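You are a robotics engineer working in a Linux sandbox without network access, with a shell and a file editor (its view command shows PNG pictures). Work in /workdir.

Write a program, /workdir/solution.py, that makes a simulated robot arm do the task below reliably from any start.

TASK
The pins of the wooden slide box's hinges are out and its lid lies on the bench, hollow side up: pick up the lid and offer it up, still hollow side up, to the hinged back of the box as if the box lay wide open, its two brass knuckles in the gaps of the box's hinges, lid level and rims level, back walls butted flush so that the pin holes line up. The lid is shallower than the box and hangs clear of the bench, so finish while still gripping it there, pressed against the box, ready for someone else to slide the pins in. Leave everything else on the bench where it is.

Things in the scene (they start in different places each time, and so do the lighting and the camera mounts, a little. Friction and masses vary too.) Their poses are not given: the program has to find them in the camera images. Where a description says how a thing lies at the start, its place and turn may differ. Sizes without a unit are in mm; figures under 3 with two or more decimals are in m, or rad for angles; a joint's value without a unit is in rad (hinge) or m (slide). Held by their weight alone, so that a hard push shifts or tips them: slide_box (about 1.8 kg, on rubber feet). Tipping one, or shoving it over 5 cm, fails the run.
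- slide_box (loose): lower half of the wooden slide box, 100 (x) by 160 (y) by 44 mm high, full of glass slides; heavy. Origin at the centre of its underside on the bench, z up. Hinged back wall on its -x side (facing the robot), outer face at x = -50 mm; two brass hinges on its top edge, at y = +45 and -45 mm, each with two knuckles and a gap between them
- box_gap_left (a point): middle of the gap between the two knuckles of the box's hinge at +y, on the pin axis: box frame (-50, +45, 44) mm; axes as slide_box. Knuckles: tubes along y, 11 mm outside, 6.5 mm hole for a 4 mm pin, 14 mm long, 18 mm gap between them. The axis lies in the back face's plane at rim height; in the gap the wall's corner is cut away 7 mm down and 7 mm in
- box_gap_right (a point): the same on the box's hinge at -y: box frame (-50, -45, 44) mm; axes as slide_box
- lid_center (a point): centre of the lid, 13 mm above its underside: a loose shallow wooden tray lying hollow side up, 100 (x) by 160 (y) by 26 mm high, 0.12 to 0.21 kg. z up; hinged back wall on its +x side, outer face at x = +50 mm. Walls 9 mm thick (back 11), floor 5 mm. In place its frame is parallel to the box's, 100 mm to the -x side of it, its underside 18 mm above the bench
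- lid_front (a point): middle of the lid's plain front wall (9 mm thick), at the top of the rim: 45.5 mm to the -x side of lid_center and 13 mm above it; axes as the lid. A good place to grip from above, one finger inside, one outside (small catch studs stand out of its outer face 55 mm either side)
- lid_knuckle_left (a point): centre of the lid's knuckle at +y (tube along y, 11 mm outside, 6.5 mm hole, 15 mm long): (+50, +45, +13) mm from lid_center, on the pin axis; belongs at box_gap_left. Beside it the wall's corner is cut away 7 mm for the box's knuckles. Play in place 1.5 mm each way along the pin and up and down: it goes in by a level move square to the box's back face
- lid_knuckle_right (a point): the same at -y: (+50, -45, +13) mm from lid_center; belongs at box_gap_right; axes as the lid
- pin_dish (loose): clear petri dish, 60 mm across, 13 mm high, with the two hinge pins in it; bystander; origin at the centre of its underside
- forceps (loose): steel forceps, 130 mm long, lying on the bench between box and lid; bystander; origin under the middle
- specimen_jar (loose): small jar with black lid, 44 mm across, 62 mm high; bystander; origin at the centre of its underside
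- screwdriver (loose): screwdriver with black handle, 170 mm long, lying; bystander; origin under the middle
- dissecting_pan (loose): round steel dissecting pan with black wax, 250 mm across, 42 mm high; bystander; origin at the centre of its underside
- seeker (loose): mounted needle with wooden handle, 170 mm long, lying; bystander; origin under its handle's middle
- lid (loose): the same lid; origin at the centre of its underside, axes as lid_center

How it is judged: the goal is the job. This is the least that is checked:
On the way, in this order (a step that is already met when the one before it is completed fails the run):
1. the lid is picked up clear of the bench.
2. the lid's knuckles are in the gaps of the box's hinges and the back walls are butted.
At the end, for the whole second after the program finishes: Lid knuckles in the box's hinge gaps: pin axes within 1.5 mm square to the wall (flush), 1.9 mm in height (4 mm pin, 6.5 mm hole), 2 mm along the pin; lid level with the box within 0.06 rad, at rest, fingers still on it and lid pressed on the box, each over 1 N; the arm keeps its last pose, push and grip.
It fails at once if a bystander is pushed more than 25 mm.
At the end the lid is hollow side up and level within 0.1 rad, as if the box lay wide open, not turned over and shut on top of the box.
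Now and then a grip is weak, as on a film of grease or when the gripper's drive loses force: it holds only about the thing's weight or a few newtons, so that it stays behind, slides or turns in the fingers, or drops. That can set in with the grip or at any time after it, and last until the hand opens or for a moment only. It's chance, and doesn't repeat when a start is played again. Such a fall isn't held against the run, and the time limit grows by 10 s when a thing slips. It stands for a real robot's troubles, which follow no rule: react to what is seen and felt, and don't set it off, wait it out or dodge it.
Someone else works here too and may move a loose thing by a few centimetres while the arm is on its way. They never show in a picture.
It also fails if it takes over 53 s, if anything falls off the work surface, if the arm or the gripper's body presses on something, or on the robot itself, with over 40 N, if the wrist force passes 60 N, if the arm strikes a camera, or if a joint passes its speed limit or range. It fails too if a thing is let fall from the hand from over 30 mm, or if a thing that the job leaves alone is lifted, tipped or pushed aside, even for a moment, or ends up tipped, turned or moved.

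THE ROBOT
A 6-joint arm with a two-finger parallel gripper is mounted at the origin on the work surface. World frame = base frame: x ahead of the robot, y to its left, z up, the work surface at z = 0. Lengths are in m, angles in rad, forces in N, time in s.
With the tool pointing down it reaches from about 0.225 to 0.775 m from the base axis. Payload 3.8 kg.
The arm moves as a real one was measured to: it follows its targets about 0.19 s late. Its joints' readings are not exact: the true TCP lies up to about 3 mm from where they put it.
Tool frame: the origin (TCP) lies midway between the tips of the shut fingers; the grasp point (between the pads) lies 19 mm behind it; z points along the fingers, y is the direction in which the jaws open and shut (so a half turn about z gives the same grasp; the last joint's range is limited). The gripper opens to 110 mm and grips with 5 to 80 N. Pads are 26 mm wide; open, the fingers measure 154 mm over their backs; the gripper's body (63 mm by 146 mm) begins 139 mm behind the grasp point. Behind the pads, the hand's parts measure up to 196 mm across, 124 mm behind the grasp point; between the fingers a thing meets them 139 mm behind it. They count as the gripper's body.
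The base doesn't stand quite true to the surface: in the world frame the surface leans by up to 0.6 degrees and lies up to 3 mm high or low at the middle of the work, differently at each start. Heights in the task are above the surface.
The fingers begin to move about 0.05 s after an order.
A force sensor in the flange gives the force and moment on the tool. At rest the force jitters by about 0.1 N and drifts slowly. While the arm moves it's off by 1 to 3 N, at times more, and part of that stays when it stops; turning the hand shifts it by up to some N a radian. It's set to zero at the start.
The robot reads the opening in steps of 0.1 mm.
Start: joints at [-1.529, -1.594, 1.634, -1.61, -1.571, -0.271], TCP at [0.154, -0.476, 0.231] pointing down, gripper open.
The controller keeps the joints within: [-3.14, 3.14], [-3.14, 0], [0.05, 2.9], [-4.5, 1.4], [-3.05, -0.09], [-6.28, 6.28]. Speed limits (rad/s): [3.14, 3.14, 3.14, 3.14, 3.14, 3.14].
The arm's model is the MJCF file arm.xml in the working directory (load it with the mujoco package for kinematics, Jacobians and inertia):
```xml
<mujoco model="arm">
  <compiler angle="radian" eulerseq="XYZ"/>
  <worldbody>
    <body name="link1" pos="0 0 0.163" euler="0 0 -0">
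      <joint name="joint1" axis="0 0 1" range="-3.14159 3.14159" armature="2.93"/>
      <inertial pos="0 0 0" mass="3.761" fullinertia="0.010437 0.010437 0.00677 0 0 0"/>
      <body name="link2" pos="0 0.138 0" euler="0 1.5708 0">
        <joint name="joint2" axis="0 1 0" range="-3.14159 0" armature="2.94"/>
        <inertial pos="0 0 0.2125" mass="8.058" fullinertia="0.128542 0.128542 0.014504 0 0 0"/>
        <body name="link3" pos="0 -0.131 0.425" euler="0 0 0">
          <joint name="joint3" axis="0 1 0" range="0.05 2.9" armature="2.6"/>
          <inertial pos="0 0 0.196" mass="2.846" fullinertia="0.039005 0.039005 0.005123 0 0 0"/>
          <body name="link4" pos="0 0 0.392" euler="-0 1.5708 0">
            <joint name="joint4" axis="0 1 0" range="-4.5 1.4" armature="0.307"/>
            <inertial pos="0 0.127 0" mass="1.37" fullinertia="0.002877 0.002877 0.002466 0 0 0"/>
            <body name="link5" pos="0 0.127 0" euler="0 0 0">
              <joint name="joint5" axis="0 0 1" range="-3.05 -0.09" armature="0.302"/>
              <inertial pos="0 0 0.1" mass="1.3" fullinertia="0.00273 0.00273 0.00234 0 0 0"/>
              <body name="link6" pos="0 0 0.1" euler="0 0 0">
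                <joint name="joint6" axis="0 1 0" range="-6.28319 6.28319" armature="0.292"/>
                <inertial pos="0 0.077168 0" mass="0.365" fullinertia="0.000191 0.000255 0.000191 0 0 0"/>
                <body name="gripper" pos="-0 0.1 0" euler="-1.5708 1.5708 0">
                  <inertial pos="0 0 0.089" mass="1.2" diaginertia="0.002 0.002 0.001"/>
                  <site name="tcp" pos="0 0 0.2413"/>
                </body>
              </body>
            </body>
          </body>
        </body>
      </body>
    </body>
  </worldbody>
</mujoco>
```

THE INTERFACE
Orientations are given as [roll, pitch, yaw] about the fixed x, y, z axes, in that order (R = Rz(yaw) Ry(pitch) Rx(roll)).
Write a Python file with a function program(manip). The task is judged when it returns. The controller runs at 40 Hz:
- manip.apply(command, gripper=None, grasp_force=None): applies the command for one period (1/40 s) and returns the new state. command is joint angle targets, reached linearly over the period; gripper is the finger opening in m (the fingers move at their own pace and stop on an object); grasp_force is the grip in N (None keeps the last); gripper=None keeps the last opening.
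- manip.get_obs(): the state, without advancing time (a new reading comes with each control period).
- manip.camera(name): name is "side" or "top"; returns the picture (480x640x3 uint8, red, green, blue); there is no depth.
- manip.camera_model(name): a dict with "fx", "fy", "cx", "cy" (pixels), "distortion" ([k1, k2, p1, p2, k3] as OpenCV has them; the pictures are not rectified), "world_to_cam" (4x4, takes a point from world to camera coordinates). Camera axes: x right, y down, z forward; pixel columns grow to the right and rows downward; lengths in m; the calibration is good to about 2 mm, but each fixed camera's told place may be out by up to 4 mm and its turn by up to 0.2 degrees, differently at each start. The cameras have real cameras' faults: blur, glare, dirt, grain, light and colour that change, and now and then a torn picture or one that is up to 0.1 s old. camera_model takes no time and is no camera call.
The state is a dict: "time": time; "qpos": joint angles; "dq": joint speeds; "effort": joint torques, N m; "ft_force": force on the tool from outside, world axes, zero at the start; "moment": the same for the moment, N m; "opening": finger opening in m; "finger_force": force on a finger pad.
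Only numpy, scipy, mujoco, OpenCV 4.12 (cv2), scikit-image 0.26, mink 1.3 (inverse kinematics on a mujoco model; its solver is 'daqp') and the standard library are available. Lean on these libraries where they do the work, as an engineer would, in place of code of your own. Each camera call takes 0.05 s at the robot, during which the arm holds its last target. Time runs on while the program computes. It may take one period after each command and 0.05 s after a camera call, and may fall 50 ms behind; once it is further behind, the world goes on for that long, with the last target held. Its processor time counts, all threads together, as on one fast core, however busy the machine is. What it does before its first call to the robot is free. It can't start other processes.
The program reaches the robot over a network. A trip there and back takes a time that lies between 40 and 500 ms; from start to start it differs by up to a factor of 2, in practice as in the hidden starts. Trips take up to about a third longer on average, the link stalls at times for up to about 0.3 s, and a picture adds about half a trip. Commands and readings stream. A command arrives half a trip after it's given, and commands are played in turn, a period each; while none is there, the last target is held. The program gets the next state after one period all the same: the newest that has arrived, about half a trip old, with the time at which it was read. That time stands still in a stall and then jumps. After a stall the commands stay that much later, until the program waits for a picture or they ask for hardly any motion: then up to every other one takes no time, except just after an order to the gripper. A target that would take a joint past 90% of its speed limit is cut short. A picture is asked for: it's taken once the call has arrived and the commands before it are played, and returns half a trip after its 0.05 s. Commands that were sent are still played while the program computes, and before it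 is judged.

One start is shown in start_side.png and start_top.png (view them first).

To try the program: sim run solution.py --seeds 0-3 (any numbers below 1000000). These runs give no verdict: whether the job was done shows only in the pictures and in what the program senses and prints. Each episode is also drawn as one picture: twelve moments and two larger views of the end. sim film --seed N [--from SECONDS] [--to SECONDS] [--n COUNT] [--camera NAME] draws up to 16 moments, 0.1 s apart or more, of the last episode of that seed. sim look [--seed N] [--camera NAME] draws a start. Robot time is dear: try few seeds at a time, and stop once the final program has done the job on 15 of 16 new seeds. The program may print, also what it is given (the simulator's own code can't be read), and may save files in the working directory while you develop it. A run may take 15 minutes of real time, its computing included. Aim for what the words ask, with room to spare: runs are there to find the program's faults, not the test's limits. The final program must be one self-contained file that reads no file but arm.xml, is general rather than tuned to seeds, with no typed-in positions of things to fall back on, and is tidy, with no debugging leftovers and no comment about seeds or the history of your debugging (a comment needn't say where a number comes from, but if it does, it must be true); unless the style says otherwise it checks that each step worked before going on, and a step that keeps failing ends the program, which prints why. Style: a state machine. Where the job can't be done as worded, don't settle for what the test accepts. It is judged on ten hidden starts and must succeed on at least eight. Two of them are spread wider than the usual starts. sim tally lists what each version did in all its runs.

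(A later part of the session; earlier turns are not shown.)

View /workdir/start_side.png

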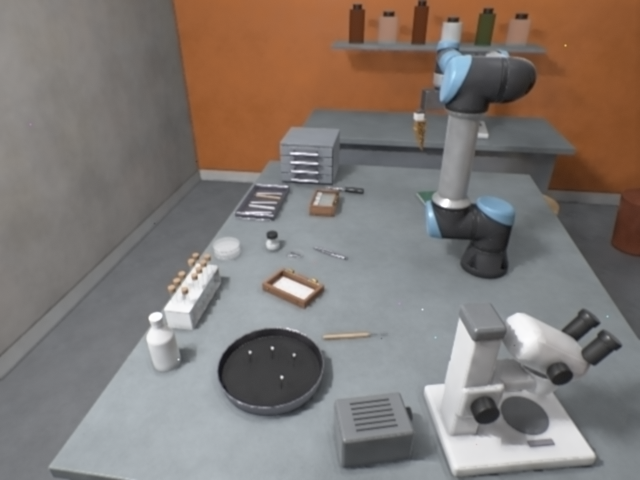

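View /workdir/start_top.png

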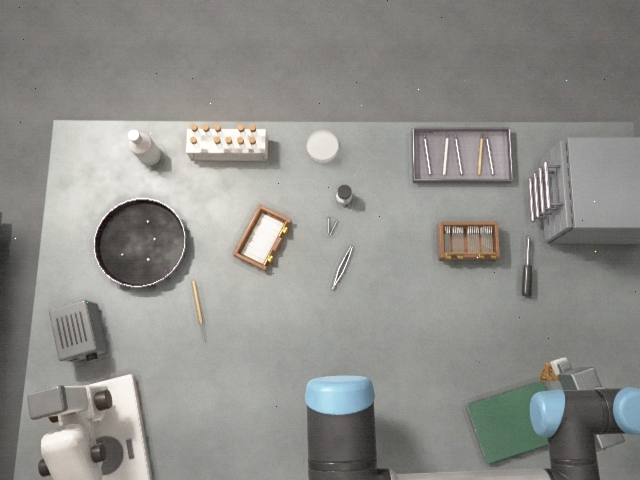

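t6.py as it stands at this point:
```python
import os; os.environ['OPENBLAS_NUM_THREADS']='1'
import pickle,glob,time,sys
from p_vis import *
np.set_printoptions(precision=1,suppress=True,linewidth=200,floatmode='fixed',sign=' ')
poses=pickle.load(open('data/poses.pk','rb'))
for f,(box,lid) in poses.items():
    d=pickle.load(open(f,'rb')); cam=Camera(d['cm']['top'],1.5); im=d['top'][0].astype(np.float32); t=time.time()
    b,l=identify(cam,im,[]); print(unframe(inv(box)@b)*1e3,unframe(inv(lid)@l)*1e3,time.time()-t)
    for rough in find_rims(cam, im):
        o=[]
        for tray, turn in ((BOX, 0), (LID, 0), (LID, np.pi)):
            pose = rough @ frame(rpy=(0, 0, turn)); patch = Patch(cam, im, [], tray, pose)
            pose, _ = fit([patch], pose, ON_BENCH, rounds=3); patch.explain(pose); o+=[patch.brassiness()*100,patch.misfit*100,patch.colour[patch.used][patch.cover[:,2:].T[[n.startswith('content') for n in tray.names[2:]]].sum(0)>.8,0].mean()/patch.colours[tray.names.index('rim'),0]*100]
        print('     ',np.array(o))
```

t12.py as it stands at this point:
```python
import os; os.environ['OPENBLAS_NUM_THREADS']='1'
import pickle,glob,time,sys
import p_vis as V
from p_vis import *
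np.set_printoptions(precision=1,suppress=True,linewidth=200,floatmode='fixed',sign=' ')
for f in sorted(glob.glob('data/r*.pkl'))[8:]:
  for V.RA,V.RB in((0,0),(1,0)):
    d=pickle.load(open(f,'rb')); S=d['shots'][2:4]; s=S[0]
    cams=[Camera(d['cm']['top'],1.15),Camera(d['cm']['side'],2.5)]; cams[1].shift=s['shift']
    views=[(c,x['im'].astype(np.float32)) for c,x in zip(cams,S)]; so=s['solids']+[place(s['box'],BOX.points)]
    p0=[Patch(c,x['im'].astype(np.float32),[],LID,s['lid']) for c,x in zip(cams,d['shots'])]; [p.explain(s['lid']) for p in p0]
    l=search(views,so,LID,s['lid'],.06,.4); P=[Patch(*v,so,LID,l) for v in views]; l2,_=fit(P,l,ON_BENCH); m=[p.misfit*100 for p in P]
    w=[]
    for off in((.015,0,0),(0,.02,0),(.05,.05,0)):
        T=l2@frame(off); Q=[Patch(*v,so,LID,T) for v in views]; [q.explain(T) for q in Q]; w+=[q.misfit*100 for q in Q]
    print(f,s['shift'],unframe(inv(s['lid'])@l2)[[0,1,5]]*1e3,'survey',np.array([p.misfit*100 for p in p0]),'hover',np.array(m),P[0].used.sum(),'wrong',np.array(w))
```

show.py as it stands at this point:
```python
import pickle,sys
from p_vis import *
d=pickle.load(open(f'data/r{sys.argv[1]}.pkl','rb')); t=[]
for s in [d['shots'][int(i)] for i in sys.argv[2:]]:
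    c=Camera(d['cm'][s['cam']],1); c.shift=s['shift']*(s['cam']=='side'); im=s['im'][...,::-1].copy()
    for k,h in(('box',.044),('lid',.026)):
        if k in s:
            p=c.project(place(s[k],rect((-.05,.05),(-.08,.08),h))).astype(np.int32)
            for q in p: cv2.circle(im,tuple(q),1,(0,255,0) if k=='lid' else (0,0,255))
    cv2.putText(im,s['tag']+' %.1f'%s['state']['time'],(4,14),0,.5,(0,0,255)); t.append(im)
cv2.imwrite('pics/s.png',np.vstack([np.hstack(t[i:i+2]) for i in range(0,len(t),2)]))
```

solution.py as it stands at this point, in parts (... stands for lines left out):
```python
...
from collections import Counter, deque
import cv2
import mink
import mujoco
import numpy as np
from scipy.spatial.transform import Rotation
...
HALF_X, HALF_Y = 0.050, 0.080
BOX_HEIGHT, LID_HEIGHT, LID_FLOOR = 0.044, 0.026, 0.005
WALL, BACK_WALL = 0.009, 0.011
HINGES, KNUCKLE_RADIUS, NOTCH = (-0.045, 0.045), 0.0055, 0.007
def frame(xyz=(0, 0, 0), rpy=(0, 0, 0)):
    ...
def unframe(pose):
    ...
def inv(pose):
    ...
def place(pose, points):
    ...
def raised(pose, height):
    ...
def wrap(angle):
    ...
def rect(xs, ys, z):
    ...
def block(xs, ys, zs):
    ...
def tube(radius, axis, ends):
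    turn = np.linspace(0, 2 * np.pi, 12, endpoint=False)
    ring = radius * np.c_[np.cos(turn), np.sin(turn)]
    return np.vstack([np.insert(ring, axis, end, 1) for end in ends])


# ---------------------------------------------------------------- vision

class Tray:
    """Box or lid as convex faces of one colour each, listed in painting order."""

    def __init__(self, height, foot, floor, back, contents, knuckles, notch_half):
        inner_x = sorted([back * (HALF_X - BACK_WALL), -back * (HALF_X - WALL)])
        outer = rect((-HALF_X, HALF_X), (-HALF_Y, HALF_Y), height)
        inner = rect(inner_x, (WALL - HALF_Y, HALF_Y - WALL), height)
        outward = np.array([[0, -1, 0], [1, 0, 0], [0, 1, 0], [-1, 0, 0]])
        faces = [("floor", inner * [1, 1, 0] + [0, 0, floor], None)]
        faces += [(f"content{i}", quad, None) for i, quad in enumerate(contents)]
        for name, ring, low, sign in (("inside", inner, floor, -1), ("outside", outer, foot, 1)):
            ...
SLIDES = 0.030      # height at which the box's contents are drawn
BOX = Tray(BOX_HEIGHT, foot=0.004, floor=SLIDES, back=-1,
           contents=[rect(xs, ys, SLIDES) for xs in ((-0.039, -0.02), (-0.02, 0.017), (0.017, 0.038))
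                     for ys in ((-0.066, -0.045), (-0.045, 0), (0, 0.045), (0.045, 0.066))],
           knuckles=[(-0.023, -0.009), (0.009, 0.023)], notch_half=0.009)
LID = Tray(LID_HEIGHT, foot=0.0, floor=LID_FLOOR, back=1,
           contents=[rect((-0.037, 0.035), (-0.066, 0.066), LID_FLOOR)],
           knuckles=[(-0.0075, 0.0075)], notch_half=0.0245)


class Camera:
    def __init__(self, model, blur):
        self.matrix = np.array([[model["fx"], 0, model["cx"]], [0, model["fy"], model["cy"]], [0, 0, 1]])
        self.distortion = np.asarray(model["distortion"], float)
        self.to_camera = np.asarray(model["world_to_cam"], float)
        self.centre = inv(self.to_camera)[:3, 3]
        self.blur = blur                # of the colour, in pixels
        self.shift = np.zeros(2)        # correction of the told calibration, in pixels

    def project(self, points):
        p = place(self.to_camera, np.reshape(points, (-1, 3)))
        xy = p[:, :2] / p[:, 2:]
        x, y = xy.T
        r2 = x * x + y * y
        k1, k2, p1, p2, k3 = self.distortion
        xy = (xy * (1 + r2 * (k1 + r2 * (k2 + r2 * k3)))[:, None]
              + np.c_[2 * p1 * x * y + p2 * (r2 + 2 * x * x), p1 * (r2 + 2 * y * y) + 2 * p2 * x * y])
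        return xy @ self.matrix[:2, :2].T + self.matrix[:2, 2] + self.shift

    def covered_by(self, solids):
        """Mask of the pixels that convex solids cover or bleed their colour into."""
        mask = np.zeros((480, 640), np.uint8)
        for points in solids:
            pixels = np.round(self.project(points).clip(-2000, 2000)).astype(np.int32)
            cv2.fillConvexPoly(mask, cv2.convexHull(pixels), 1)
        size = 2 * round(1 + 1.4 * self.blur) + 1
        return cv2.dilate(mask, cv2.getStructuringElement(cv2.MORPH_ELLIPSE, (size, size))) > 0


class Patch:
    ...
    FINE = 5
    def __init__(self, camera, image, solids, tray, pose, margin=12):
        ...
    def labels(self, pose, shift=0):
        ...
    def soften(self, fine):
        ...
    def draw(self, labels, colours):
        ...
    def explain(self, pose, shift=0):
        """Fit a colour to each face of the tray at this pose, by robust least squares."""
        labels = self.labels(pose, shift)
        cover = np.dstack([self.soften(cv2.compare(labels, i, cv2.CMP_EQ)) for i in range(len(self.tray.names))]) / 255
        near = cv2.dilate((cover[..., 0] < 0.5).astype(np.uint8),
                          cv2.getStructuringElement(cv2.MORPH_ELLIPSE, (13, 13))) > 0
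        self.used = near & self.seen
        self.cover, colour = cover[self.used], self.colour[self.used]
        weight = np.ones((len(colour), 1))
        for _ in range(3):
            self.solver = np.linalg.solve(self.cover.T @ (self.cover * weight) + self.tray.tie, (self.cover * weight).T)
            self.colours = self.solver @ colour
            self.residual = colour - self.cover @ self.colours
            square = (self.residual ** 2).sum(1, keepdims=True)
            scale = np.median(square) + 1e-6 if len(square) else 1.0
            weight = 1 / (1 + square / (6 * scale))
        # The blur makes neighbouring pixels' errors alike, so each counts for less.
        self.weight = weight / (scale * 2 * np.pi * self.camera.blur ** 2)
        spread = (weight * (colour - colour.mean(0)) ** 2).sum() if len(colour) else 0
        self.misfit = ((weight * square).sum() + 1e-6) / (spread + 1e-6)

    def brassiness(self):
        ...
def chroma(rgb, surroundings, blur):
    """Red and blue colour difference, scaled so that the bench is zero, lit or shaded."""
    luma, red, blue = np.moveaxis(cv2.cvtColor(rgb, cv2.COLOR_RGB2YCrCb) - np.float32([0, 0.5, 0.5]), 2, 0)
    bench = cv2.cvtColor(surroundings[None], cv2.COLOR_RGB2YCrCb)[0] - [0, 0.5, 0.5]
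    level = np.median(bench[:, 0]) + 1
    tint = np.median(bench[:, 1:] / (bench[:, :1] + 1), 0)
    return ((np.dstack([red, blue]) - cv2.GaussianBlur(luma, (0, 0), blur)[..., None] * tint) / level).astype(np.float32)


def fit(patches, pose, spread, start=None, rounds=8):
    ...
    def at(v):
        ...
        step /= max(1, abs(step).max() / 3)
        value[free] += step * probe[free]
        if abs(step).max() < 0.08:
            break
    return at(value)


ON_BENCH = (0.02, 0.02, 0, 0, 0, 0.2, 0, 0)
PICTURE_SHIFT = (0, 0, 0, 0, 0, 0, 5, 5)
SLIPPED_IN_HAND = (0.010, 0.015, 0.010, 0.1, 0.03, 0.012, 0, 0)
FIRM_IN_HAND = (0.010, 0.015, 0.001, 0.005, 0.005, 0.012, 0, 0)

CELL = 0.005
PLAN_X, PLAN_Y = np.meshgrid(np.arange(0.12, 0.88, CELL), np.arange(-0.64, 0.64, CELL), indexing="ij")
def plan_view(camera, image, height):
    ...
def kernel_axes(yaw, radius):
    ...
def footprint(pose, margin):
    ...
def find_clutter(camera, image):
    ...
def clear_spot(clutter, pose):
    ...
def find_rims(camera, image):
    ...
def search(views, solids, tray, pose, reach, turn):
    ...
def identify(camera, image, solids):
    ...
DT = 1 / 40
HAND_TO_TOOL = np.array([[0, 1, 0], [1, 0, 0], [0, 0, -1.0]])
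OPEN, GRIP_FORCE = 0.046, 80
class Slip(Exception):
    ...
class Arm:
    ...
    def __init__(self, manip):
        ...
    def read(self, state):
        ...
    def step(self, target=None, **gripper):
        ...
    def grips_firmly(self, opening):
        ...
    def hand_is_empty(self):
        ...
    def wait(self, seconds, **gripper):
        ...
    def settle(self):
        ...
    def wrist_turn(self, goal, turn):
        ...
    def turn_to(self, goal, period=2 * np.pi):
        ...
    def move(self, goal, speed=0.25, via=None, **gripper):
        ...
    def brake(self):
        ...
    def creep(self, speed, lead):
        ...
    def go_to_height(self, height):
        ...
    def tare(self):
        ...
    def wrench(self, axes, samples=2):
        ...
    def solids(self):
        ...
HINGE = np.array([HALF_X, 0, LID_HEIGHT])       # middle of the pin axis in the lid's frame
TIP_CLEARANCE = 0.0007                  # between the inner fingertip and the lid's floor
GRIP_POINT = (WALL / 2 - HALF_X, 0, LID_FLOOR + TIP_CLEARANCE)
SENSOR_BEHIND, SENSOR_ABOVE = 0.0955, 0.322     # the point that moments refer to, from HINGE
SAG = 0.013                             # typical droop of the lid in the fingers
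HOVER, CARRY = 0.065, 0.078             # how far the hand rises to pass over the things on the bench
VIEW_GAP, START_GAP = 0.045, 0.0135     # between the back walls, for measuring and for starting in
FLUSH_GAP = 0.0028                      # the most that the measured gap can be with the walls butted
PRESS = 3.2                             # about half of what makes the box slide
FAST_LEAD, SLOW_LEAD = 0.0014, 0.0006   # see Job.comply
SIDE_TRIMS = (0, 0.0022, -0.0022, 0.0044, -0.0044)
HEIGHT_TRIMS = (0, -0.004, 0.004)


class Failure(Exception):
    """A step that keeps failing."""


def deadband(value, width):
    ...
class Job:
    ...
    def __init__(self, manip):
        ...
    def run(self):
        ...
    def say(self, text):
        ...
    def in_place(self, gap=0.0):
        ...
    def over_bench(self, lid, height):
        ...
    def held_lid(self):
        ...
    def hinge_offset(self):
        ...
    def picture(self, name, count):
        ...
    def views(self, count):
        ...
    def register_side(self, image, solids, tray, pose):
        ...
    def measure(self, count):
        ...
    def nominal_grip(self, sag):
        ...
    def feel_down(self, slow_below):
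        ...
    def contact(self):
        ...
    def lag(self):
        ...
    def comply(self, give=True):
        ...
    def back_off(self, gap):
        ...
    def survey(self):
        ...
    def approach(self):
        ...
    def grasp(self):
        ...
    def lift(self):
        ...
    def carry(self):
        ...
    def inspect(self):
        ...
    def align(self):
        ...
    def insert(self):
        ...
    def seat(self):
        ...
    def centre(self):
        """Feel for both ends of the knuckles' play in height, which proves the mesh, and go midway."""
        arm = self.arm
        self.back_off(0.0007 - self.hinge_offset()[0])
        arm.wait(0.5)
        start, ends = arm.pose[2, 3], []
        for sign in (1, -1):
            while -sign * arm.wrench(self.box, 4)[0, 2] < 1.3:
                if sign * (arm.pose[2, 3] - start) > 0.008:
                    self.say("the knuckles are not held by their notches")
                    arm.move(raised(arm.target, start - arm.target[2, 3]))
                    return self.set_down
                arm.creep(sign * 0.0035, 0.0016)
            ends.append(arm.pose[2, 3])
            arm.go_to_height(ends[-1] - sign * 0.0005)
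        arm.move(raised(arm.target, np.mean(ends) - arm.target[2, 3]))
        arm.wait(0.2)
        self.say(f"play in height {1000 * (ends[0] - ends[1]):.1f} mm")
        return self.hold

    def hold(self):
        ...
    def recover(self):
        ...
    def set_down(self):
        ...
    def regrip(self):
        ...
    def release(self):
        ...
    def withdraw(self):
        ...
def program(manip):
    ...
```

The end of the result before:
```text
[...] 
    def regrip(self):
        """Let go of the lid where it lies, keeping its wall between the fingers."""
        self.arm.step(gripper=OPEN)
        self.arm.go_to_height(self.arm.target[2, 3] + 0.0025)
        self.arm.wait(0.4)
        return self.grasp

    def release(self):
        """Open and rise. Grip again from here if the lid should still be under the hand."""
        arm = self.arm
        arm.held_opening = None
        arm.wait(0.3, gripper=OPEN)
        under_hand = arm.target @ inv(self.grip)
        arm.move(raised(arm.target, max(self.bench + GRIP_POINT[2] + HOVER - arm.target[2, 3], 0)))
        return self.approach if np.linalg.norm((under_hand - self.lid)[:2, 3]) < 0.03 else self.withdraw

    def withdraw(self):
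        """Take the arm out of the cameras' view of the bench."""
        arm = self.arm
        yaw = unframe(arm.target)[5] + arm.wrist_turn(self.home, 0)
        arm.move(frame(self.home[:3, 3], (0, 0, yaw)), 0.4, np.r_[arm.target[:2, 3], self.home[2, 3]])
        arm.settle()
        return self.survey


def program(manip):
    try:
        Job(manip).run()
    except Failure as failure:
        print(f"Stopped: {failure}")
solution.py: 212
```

```bash
cd /workdir; python - <<'E'
def sub(s,a,b):
    assert a in s,a
    return s.replace(a,b)
s=open('p_vis.py').read()
a=s.index("        p = place(self.to_camera"); b=s.index("    def covered_by")
s=s[:a]+'''        points = place(self.to_camera, np.reshape(points, (-1, 3)))
        return cv2.projectPoints(points, np.zeros(3), np.zeros(3), self.matrix, self.distortion)[0][:, 0] + self.shift

'''+s[b:]
s=sub(s,'''    return ((np.dstack([red, blue]) - cv2.GaussianBlur(luma, (0, 0), blur)[..., None] * tint) / level).astype(np.float32)''','''    return np.float32((np.dstack([red, blue]) - cv2.GaussianBlur(luma, (0, 0), blur)[..., None] * tint) / level)''')
s=sub(s,'''listed in painting order."""''','''listed in painting order.

    foot is the height at which the wood begins, back the sign of x on the hinged side, and
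    knuckles the extent of each knuckle along y from the middle of its hinge.
    """''')
s=sub(s,'''        """Fit a colour to each face of the tray at this pose, by robust least squares."""''','''        """Fit a colour to each face of the tray at this pose, by robust least squares.

        The results stay on the patch; misfit is the share of the colour's variance left unexplained.
        """''')
s=sub(s,"ON_BENCH = (","# Values of `spread` for fit\nON_BENCH = (")
s=sub(s,'''class Camera:
''','''class Camera:
    """A fixed camera's projection."""

''')
open('p_vis.py','w').write(s)
s=open('p_rob.py').read()
s=sub(s,"which proves the mesh","which checks the mesh")
s=sub(s,"SIDE_TRIMS = (0, 0.0022, -0.0022, 0.0044, -0.0044)\n","SIDE_TRIMS = (0, 0.0022, -0.0022, 0.0044, -0.0044)      # offsets to try when the way in is blocked\n")
open('p_rob.py','w').write(s)
E
cat p_vis.py p_rob.py > solution.py; cat > t13.py <<'E'
import os; os.environ['OPENBLAS_NUM_THREADS']='1'
import pickle,glob,time
from solution import *
out=[]
for f in sorted(glob.glob('data/r*.pkl')):
    d=pickle.load(open(f,'rb')); cam=Camera(d['cm']['top'],1.15)
    for s in d['shots']:
        if s['tag']!='survey' or s['cam']!='top': continue
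        im=s['im'].astype(np.float32); R=[]
        for rough in find_rims(cam,im):
            R.append([])
            for tray,turn in((BOX,0),(LID,0),(LID,np.pi)):
                T=rough@frame(rpy=(0,0,turn)); p=Patch(cam,im,s['solids'],tray,T); T,_=fit([p],T,ON_BENCH,rounds=3); p.explain(T); R[-1].append(p.brassiness())
        sc=sorted(a[0]+l for a,b in(R,R[::-1]) for l in b[1:]); out.append(sc[-1]-sc[-2])
print(np.sort(out).round(3))
E
python t13.py; sim run solution.py --seeds 100-107 | grep -vE 'drawn|  (approach|lift|carry|inspect|seat|hold)$'
```

```text
[0.038 0.062 0.07  0.073 0.073 0.074 0.077 0.078 0.078 0.088 0.091 0.091
 0.092 0.093 0.093 0.094 0.094 0.094 0.095 0.095 0.095 0.097 0.097 0.1
 0.103 0.105 0.107 0.108 0.108 0.111 0.113 0.113 0.115 0.116 0.117 0.117
 0.118 0.121 0.132 0.138 0.15  0.15  0.152]
seed 100: ran (28.09 s, 1.18 s of it while the program computed)
  peaks (forces smoothed over 0.04 s; joint_speed as a share of its limit): {'wrist_N': 8.07, 'joint_speed': 0.4}
  printed:
      0.0 s  survey
      5.0 s  grasp
     13.2 s  align
     13.7 s  insert
     21.6 s  centre
     24.7 s  play in height 4.7 mm
     26.7 s  done: the lid is pressed on the box with 3.7 N
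seed 101: ran (25.94 s, 0.91 s of it while the program computed)
  peaks (forces smoothed over 0.04 s; joint_speed as a share of its limit): {'wrist_N': 7.62, 'joint_speed': 0.58}
  printed:
      0.0 s  survey
      4.9 s  grasp
     13.5 s  align
     14.0 s  insert
     20.2 s  centre
     22.6 s  play in height 2.6 mm
     24.6 s  done: the lid is pressed on the box with 3.1 N
seed 102: ran (26.53 s, 0.95 s of it while the program computed)
  peaks (forces smoothed over 0.04 s; joint_speed as a share of its limit): {'wrist_N': 8.33, 'joint_speed': 0.33}; upsets: ['lid was moved 26 mm at 2.2 s']
  printed:
      0.0 s  survey
      4.5 s  grasp
     13.2 s  align
     13.6 s  insert
     19.6 s  centre
     23.1 s  play in height 4.9 mm
     25.1 s  done: the lid is pressed on the box with 3.4 N
seed 103: ran (31.7 s, 1.02 s of it while the program computed)
  peaks (forces smoothed over 0.04 s; joint_speed as a share of its limit): {'wrist_N': 9.11, 'joint_speed': 0.59}; upsets: ['lid was moved 18 mm at 3.2 s']
  printed:
      0.0 s  survey
      5.6 s  grasp
     16.6 s  align
     17.1 s  insert
     25.0 s  centre
     28.3 s  play in height 4.8 mm
     30.3 s  done: the lid is pressed on the box with 3.7 N
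seed 104: ran (27.55 s, 1.14 s of it while the program computed)
  peaks (forces smoothed over 0.04 s; joint_speed as a share of its limit): {'wrist_N': 8.68, 'joint_speed': 0.35}
  printed:
      0.0 s  survey
      4.2 s  grasp
     12.6 s  align
     13.1 s  insert
     20.1 s  centre
     24.2 s  play in height 4.6 mm
     26.2 s  done: the lid is pressed on the box with 3.4 N
seed 105: ran (27.71 s, 1.01 s of it while the program computed)
  peaks (forces smoothed over 0.04 s; joint_speed as a share of its limit): {'wrist_N': 8.92, 'joint_speed': 0.51}; upsets: ['lid was moved 29 mm at 2.6 s']
  printed:
      0.0 s  survey
      5.1 s  grasp
     12.9 s  align
     13.3 s  insert
     21.2 s  centre
     24.3 s  play in height 3.8 mm
     26.3 s  done: the lid is pressed on the box with 3.4 N
seed 106: ran (27.06 s, 0.96 s of it while the program computed)
  peaks (forces smoothed over 0.04 s; joint_speed as a share of its limit): {'wrist_N': 7.43, 'joint_speed': 0.6}
  printed:
      0.0 s  survey
      5.2 s  grasp
     13.3 s  align
     13.7 s  insert
     20.9 s  centre
     23.7 s  play in height 4.2 mm
     25.7 s  done: the lid is pressed on the box with 3.1 N
seed 107: ran (30.89 s, 1.22 s of it while the program computed)
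  peaks (forces smoothed over 0.04 s; joint_speed as a share of its limit): {'wrist_N': 9.72, 'joint_speed': 0.34}
  printed:
      0.0 s  survey
      4.9 s  grasp
      8.8 s  the grip is weak
      8.8 s  regrip
      9.3 s  grasp
     15.3 s  align
     15.8 s  insert
     23.6 s  centre
     27.5 s  play in height 5.5 mm
     29.5 s  done: the lid is pressed on the box with 3.7 N
8 run
```

```bash
cd /workdir; sim run solution.py --seeds 108-115 | grep -vE '  (survey|grasp|align|centre|approach|lift|carry|inspect|seat|hold)$'
```

```text
seed 108: ran (28.06 s, 1.06 s of it while the program computed)
  peaks (forces smoothed over 0.04 s; joint_speed as a share of its limit): {'wrist_N': 8.5, 'joint_speed': 0.62}; upsets: ['lid was moved 27 mm at 2.3 s']
  printed:
     13.6 s  insert
     24.7 s  play in height 4.4 mm
     26.7 s  done: the lid is pressed on the box with 3.5 N
seed 109: ran (32.46 s, 1.34 s of it while the program computed)
  peaks (forces smoothed over 0.04 s; joint_speed as a share of its limit): {'wrist_N': 15.63, 'joint_speed': 0.47}
  printed:
     10.5 s  the grip gave way
     10.5 s  recover
     10.8 s  set_down
     14.4 s  regrip
     19.6 s  insert
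     29.1 s  play in height 6.0 mm
     31.1 s  done: the lid is pressed on the box with 3.3 N
seed 110: ran (28.35 s, 0.96 s of it while the program computed)
  peaks (forces smoothed over 0.04 s; joint_speed as a share of its limit): {'wrist_N': 7.89, 'joint_speed': 0.61}
  printed:
     14.0 s  insert
     24.9 s  play in height 4.1 mm
     26.9 s  done: the lid is pressed on the box with 3.8 N
seed 111: ran (25.19 s, 0.96 s of it while the program computed)
  peaks (forces smoothed over 0.04 s; joint_speed as a share of its limit): {'wrist_N': 7.76, 'joint_speed': 0.51}
  printed:
     12.2 s  insert
     21.8 s  play in height 3.4 mm
     23.8 s  done: the lid is pressed on the box with 3.3 N
seed 112: ran (26.22 s, 0.85 s of it while the program computed)
  peaks (forces smoothed over 0.04 s; joint_speed as a share of its limit): {'wrist_N': 9.29, 'joint_speed': 0.42}
  printed:
     12.2 s  insert
     22.8 s  play in height 4.4 mm
     24.8 s  done: the lid is pressed on the box with 3.6 N
seed 113: ran (25.52 s, 1.05 s of it while the program computed)
  peaks (forces smoothed over 0.04 s; joint_speed as a share of its limit): {'wrist_N': 7.44, 'joint_speed': 0.37}
  printed:
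     12.7 s  insert
     22.1 s  play in height 5.0 mm
     24.1 s  done: the lid is pressed on the box with 3.2 N
seed 114: ran (25.9 s, 0.91 s of it while the program computed)
  peaks (forces smoothed over 0.04 s; joint_speed as a share of its limit): {'wrist_N': 9.11, 'joint_speed': 0.44}
  printed:
     13.0 s  insert
     22.5 s  play in height 3.7 mm
     24.5 s  done: the lid is pressed on the box with 3.2 N
seed 115: ran (45.59 s, 1.23 s of it while the program computed)
  peaks (forces smoothed over 0.04 s; joint_speed as a share of its limit): {'wrist_N': 15.64, 'joint_speed': 0.56}
  printed:
     14.5 s  insert
     20.7 s  the grip gave way
     20.7 s  recover
     21.2 s  set_down
     26.0 s  regrip
     31.8 s  insert
     42.2 s  play in height 6.3 mm
     44.2 s  done: the lid is pressed on the box with 3.5 N
seed 108 drawn, picture: /workdir/pics/film_71_108.png
seed 109 drawn, picture: /workdir/pics/film_71_109.png
seed 110 drawn, picture: /workdir/pics/film_71_110.png
seed 111 drawn, picture: /workdir/pics/film_71_111.png
seed 112 drawn, picture: /workdir/pics/film_71_112.png
seed 113 drawn, picture: /workdir/pics/film_71_113.png
seed 114 drawn, picture: /workdir/pics/film_71_114.png
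seed 115 drawn, picture: /workdir/pics/film_71_115.png
8 run
```

```bash
cd /workdir; python - <<'E'
import cv2,glob,numpy as np
t=[]
for s in range(100,116):
    im=cv2.imread(sorted(glob.glob(f'pics/film_*_{s}.png'))[-1])[675:]; r=[]
    for h,(y0,y1,x0,x1) in((im[:,:600],(130,300,150,480)),(im[:,600:],(170,320,200,380))):
        f=cv2.GaussianBlur(h.astype(np.float32),(0,0),1); f/=np.median(f[y0:y1,x0:x1],(0,1)); w=cv2.blur(np.float32((f[...,2]-f[...,0])/f.sum(2)>.06),(51,51))[y0:y1,x0:x1]
        y,x=np.unravel_index(w.argmax(),w.shape); y+=y0;x+=x0; r.append(cv2.resize(h[y-45:y+45,x-45:x+45],(235,235),interpolation=cv2.INTER_CUBIC))
    o=np.hstack(r); cv2.putText(o,str(s),(3,14),0,.5,(0,0,255)); t.append(o)
cv2.imwrite('pics/s.png',np.vstack([np.hstack(t[i:i+4]) for i in range(0,16,4)]))
E
sim tally solution.py; grep -n -i -E 'seed|debug|print' solution.py
```

View /workdir/pics/s.png

View /workdir/pics/film_71_115.png

```text
versions 1-4: 32 runs
version 5, dev.py: 8 runs, on seeds 15-22; peak wrist force 44 N, highest fall 0 mm, largest shift of a thing to be left alone 0 mm
version 6, i1.py: 2 runs, on seeds 23-24; peak wrist force 12 N, highest fall 0 mm, largest shift of a thing to be left alone 0 mm
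version 7, i2.py: 2 runs, on seeds 25-26; peak wrist force 12 N, highest fall 0 mm, largest shift of a thing to be left alone 0 mm
version 8, i3.py: 1 runs, on seeds 27; peak wrist force 12 N, highest fall 0 mm, largest shift of a thing to be left alone 0 mm
version 9, i4.py: 1 runs, on seeds 28; peak wrist force 7 N, highest fall 0 mm, largest shift of a thing to be left alone 0 mm
version 10, i5.py: 1 runs, on seeds 29; peak wrist force 9 N, highest fall 0 mm, largest shift of a thing to be left alone 0 mm
version 11, i1.py: 1 runs, on seeds 30; peak wrist force 12 N, highest fall 0 mm, largest shift of a thing to be left alone 0 mm
version 12, i2.py: 1 runs, on seeds 31; peak wrist force 10 N, highest fall 0 mm, largest shift of a thing to be left alone 0 mm
version 13, i3.py: 2 runs, on seeds 32-33; peak wrist force 17 N, highest fall 3 mm, largest shift of a thing to be left alone 23 mm
version 14, i4.py: 1 runs, on seeds 34; peak wrist force 13 N, highest fall 8 mm, largest shift of a thing to be left alone 0 mm
version 15, i3.py: 3 runs, on seeds 32-34; peak wrist force 34 N, highest fall 3 mm, largest shift of a thing to be left alone 3 mm
version 16, solution.py as it stands: 16 runs, on seeds 100-115; peak wrist force 16 N, highest fall 0 mm, largest shift of a thing to be left alone 0 mm
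275:def footprint(pose, margin):
319:        best[footprint(poses[-1], 0.035)] = -1
553:        print(f"{self.arm.state['time']:5.1f} s  {text}")
690:        self.clutter = find_clutter(self.top, top) & ~footprint(self.lid, 0.02)
747:        if (footprint(self.lid, 0.008) & footprint(self.box, 0.008)).any():
887:        spot = clear_spot(self.clutter | footprint(self.box, 0), lid)
930:        print(f"Stopped: {failure}")
```

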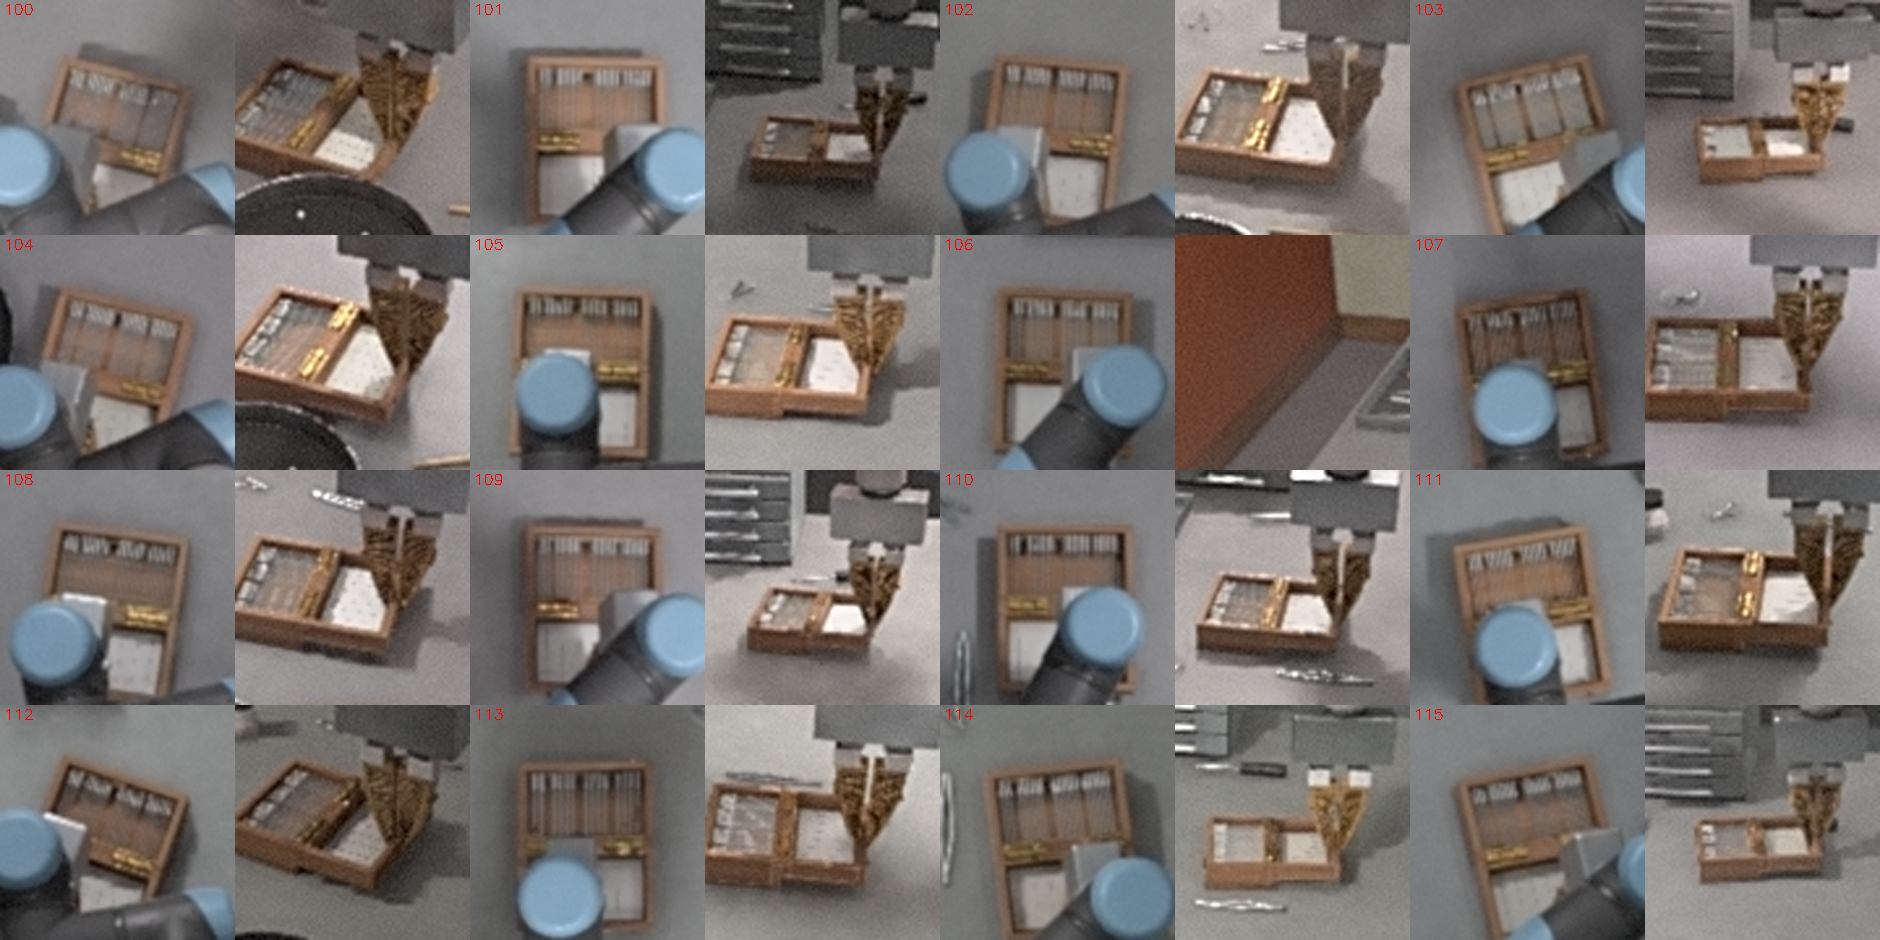

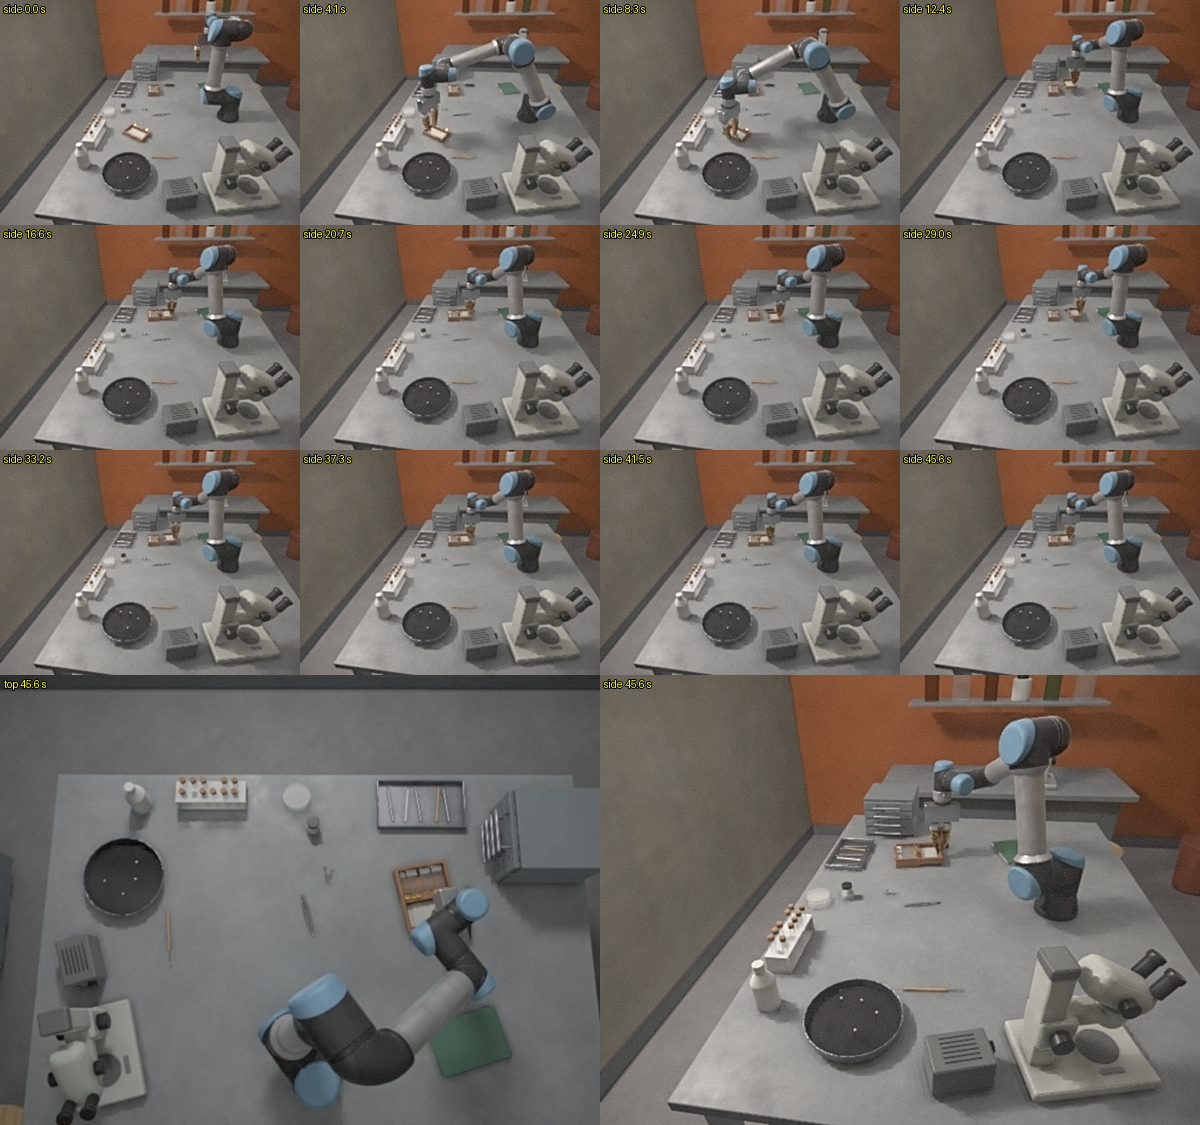

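```bash
cd /workdir; sim tally dev.py | head -8; sim tally e1.py | head -5; mkdir -p dev && mv p_*.py t*.py v*.py i?.py e1*.py f1.py arm.py cap.py dev.py plot.py peak.py show.py dev/ ; ls
```

```text
versions 1-4: 32 runs
version 5, dev.py as it stands: 8 runs, on seeds 15-22; peak wrist force 44 N, highest fall 0 mm, largest shift of a thing to be left alone 0 mm
version 6, i1.py: 2 runs, on seeds 23-24; peak wrist force 12 N, highest fall 0 mm, largest shift of a thing to be left alone 0 mm
version 7, i2.py: 2 runs, on seeds 25-26; peak wrist force 12 N, highest fall 0 mm, largest shift of a thing to be left alone 0 mm
version 8, i3.py: 1 runs, on seeds 27; peak wrist force 12 N, highest fall 0 mm, largest shift of a thing to be left alone 0 mm
version 9, i4.py: 1 runs, on seeds 28; peak wrist force 7 N, highest fall 0 mm, largest shift of a thing to be left alone 0 mm
version 10, i5.py: 1 runs, on seeds 29; peak wrist force 9 N, highest fall 0 mm, largest shift of a thing to be left alone 0 mm
version 11, i1.py: 1 runs, on seeds 30; peak wrist force 12 N, highest fall 0 mm, largest shift of a thing to be left alone 0 mm
versions 1-4: 32 runs
version 5, dev.py: 8 runs, on seeds 15-22; peak wrist force 44 N, highest fall 0 mm, largest shift of a thing to be left alone 0 mm
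version 6, i1.py: 2 runs, on seeds 23-24; peak wrist force 12 N, highest fall 0 mm, largest shift of a thing to be left alone 0 mm
version 7, i2.py: 2 runs, on seeds 25-26; peak wrist force 12 N, highest fall 0 mm, largest shift of a thing to be left alone 0 mm
version 8, i3.py: 1 runs, on seeds 27; peak wrist force 12 N, highest fall 0 mm, largest shift of a thing to be left alone 0 mm
arm.xml
data
dev
pics
solution.py
start_side.png
start_top.png
```

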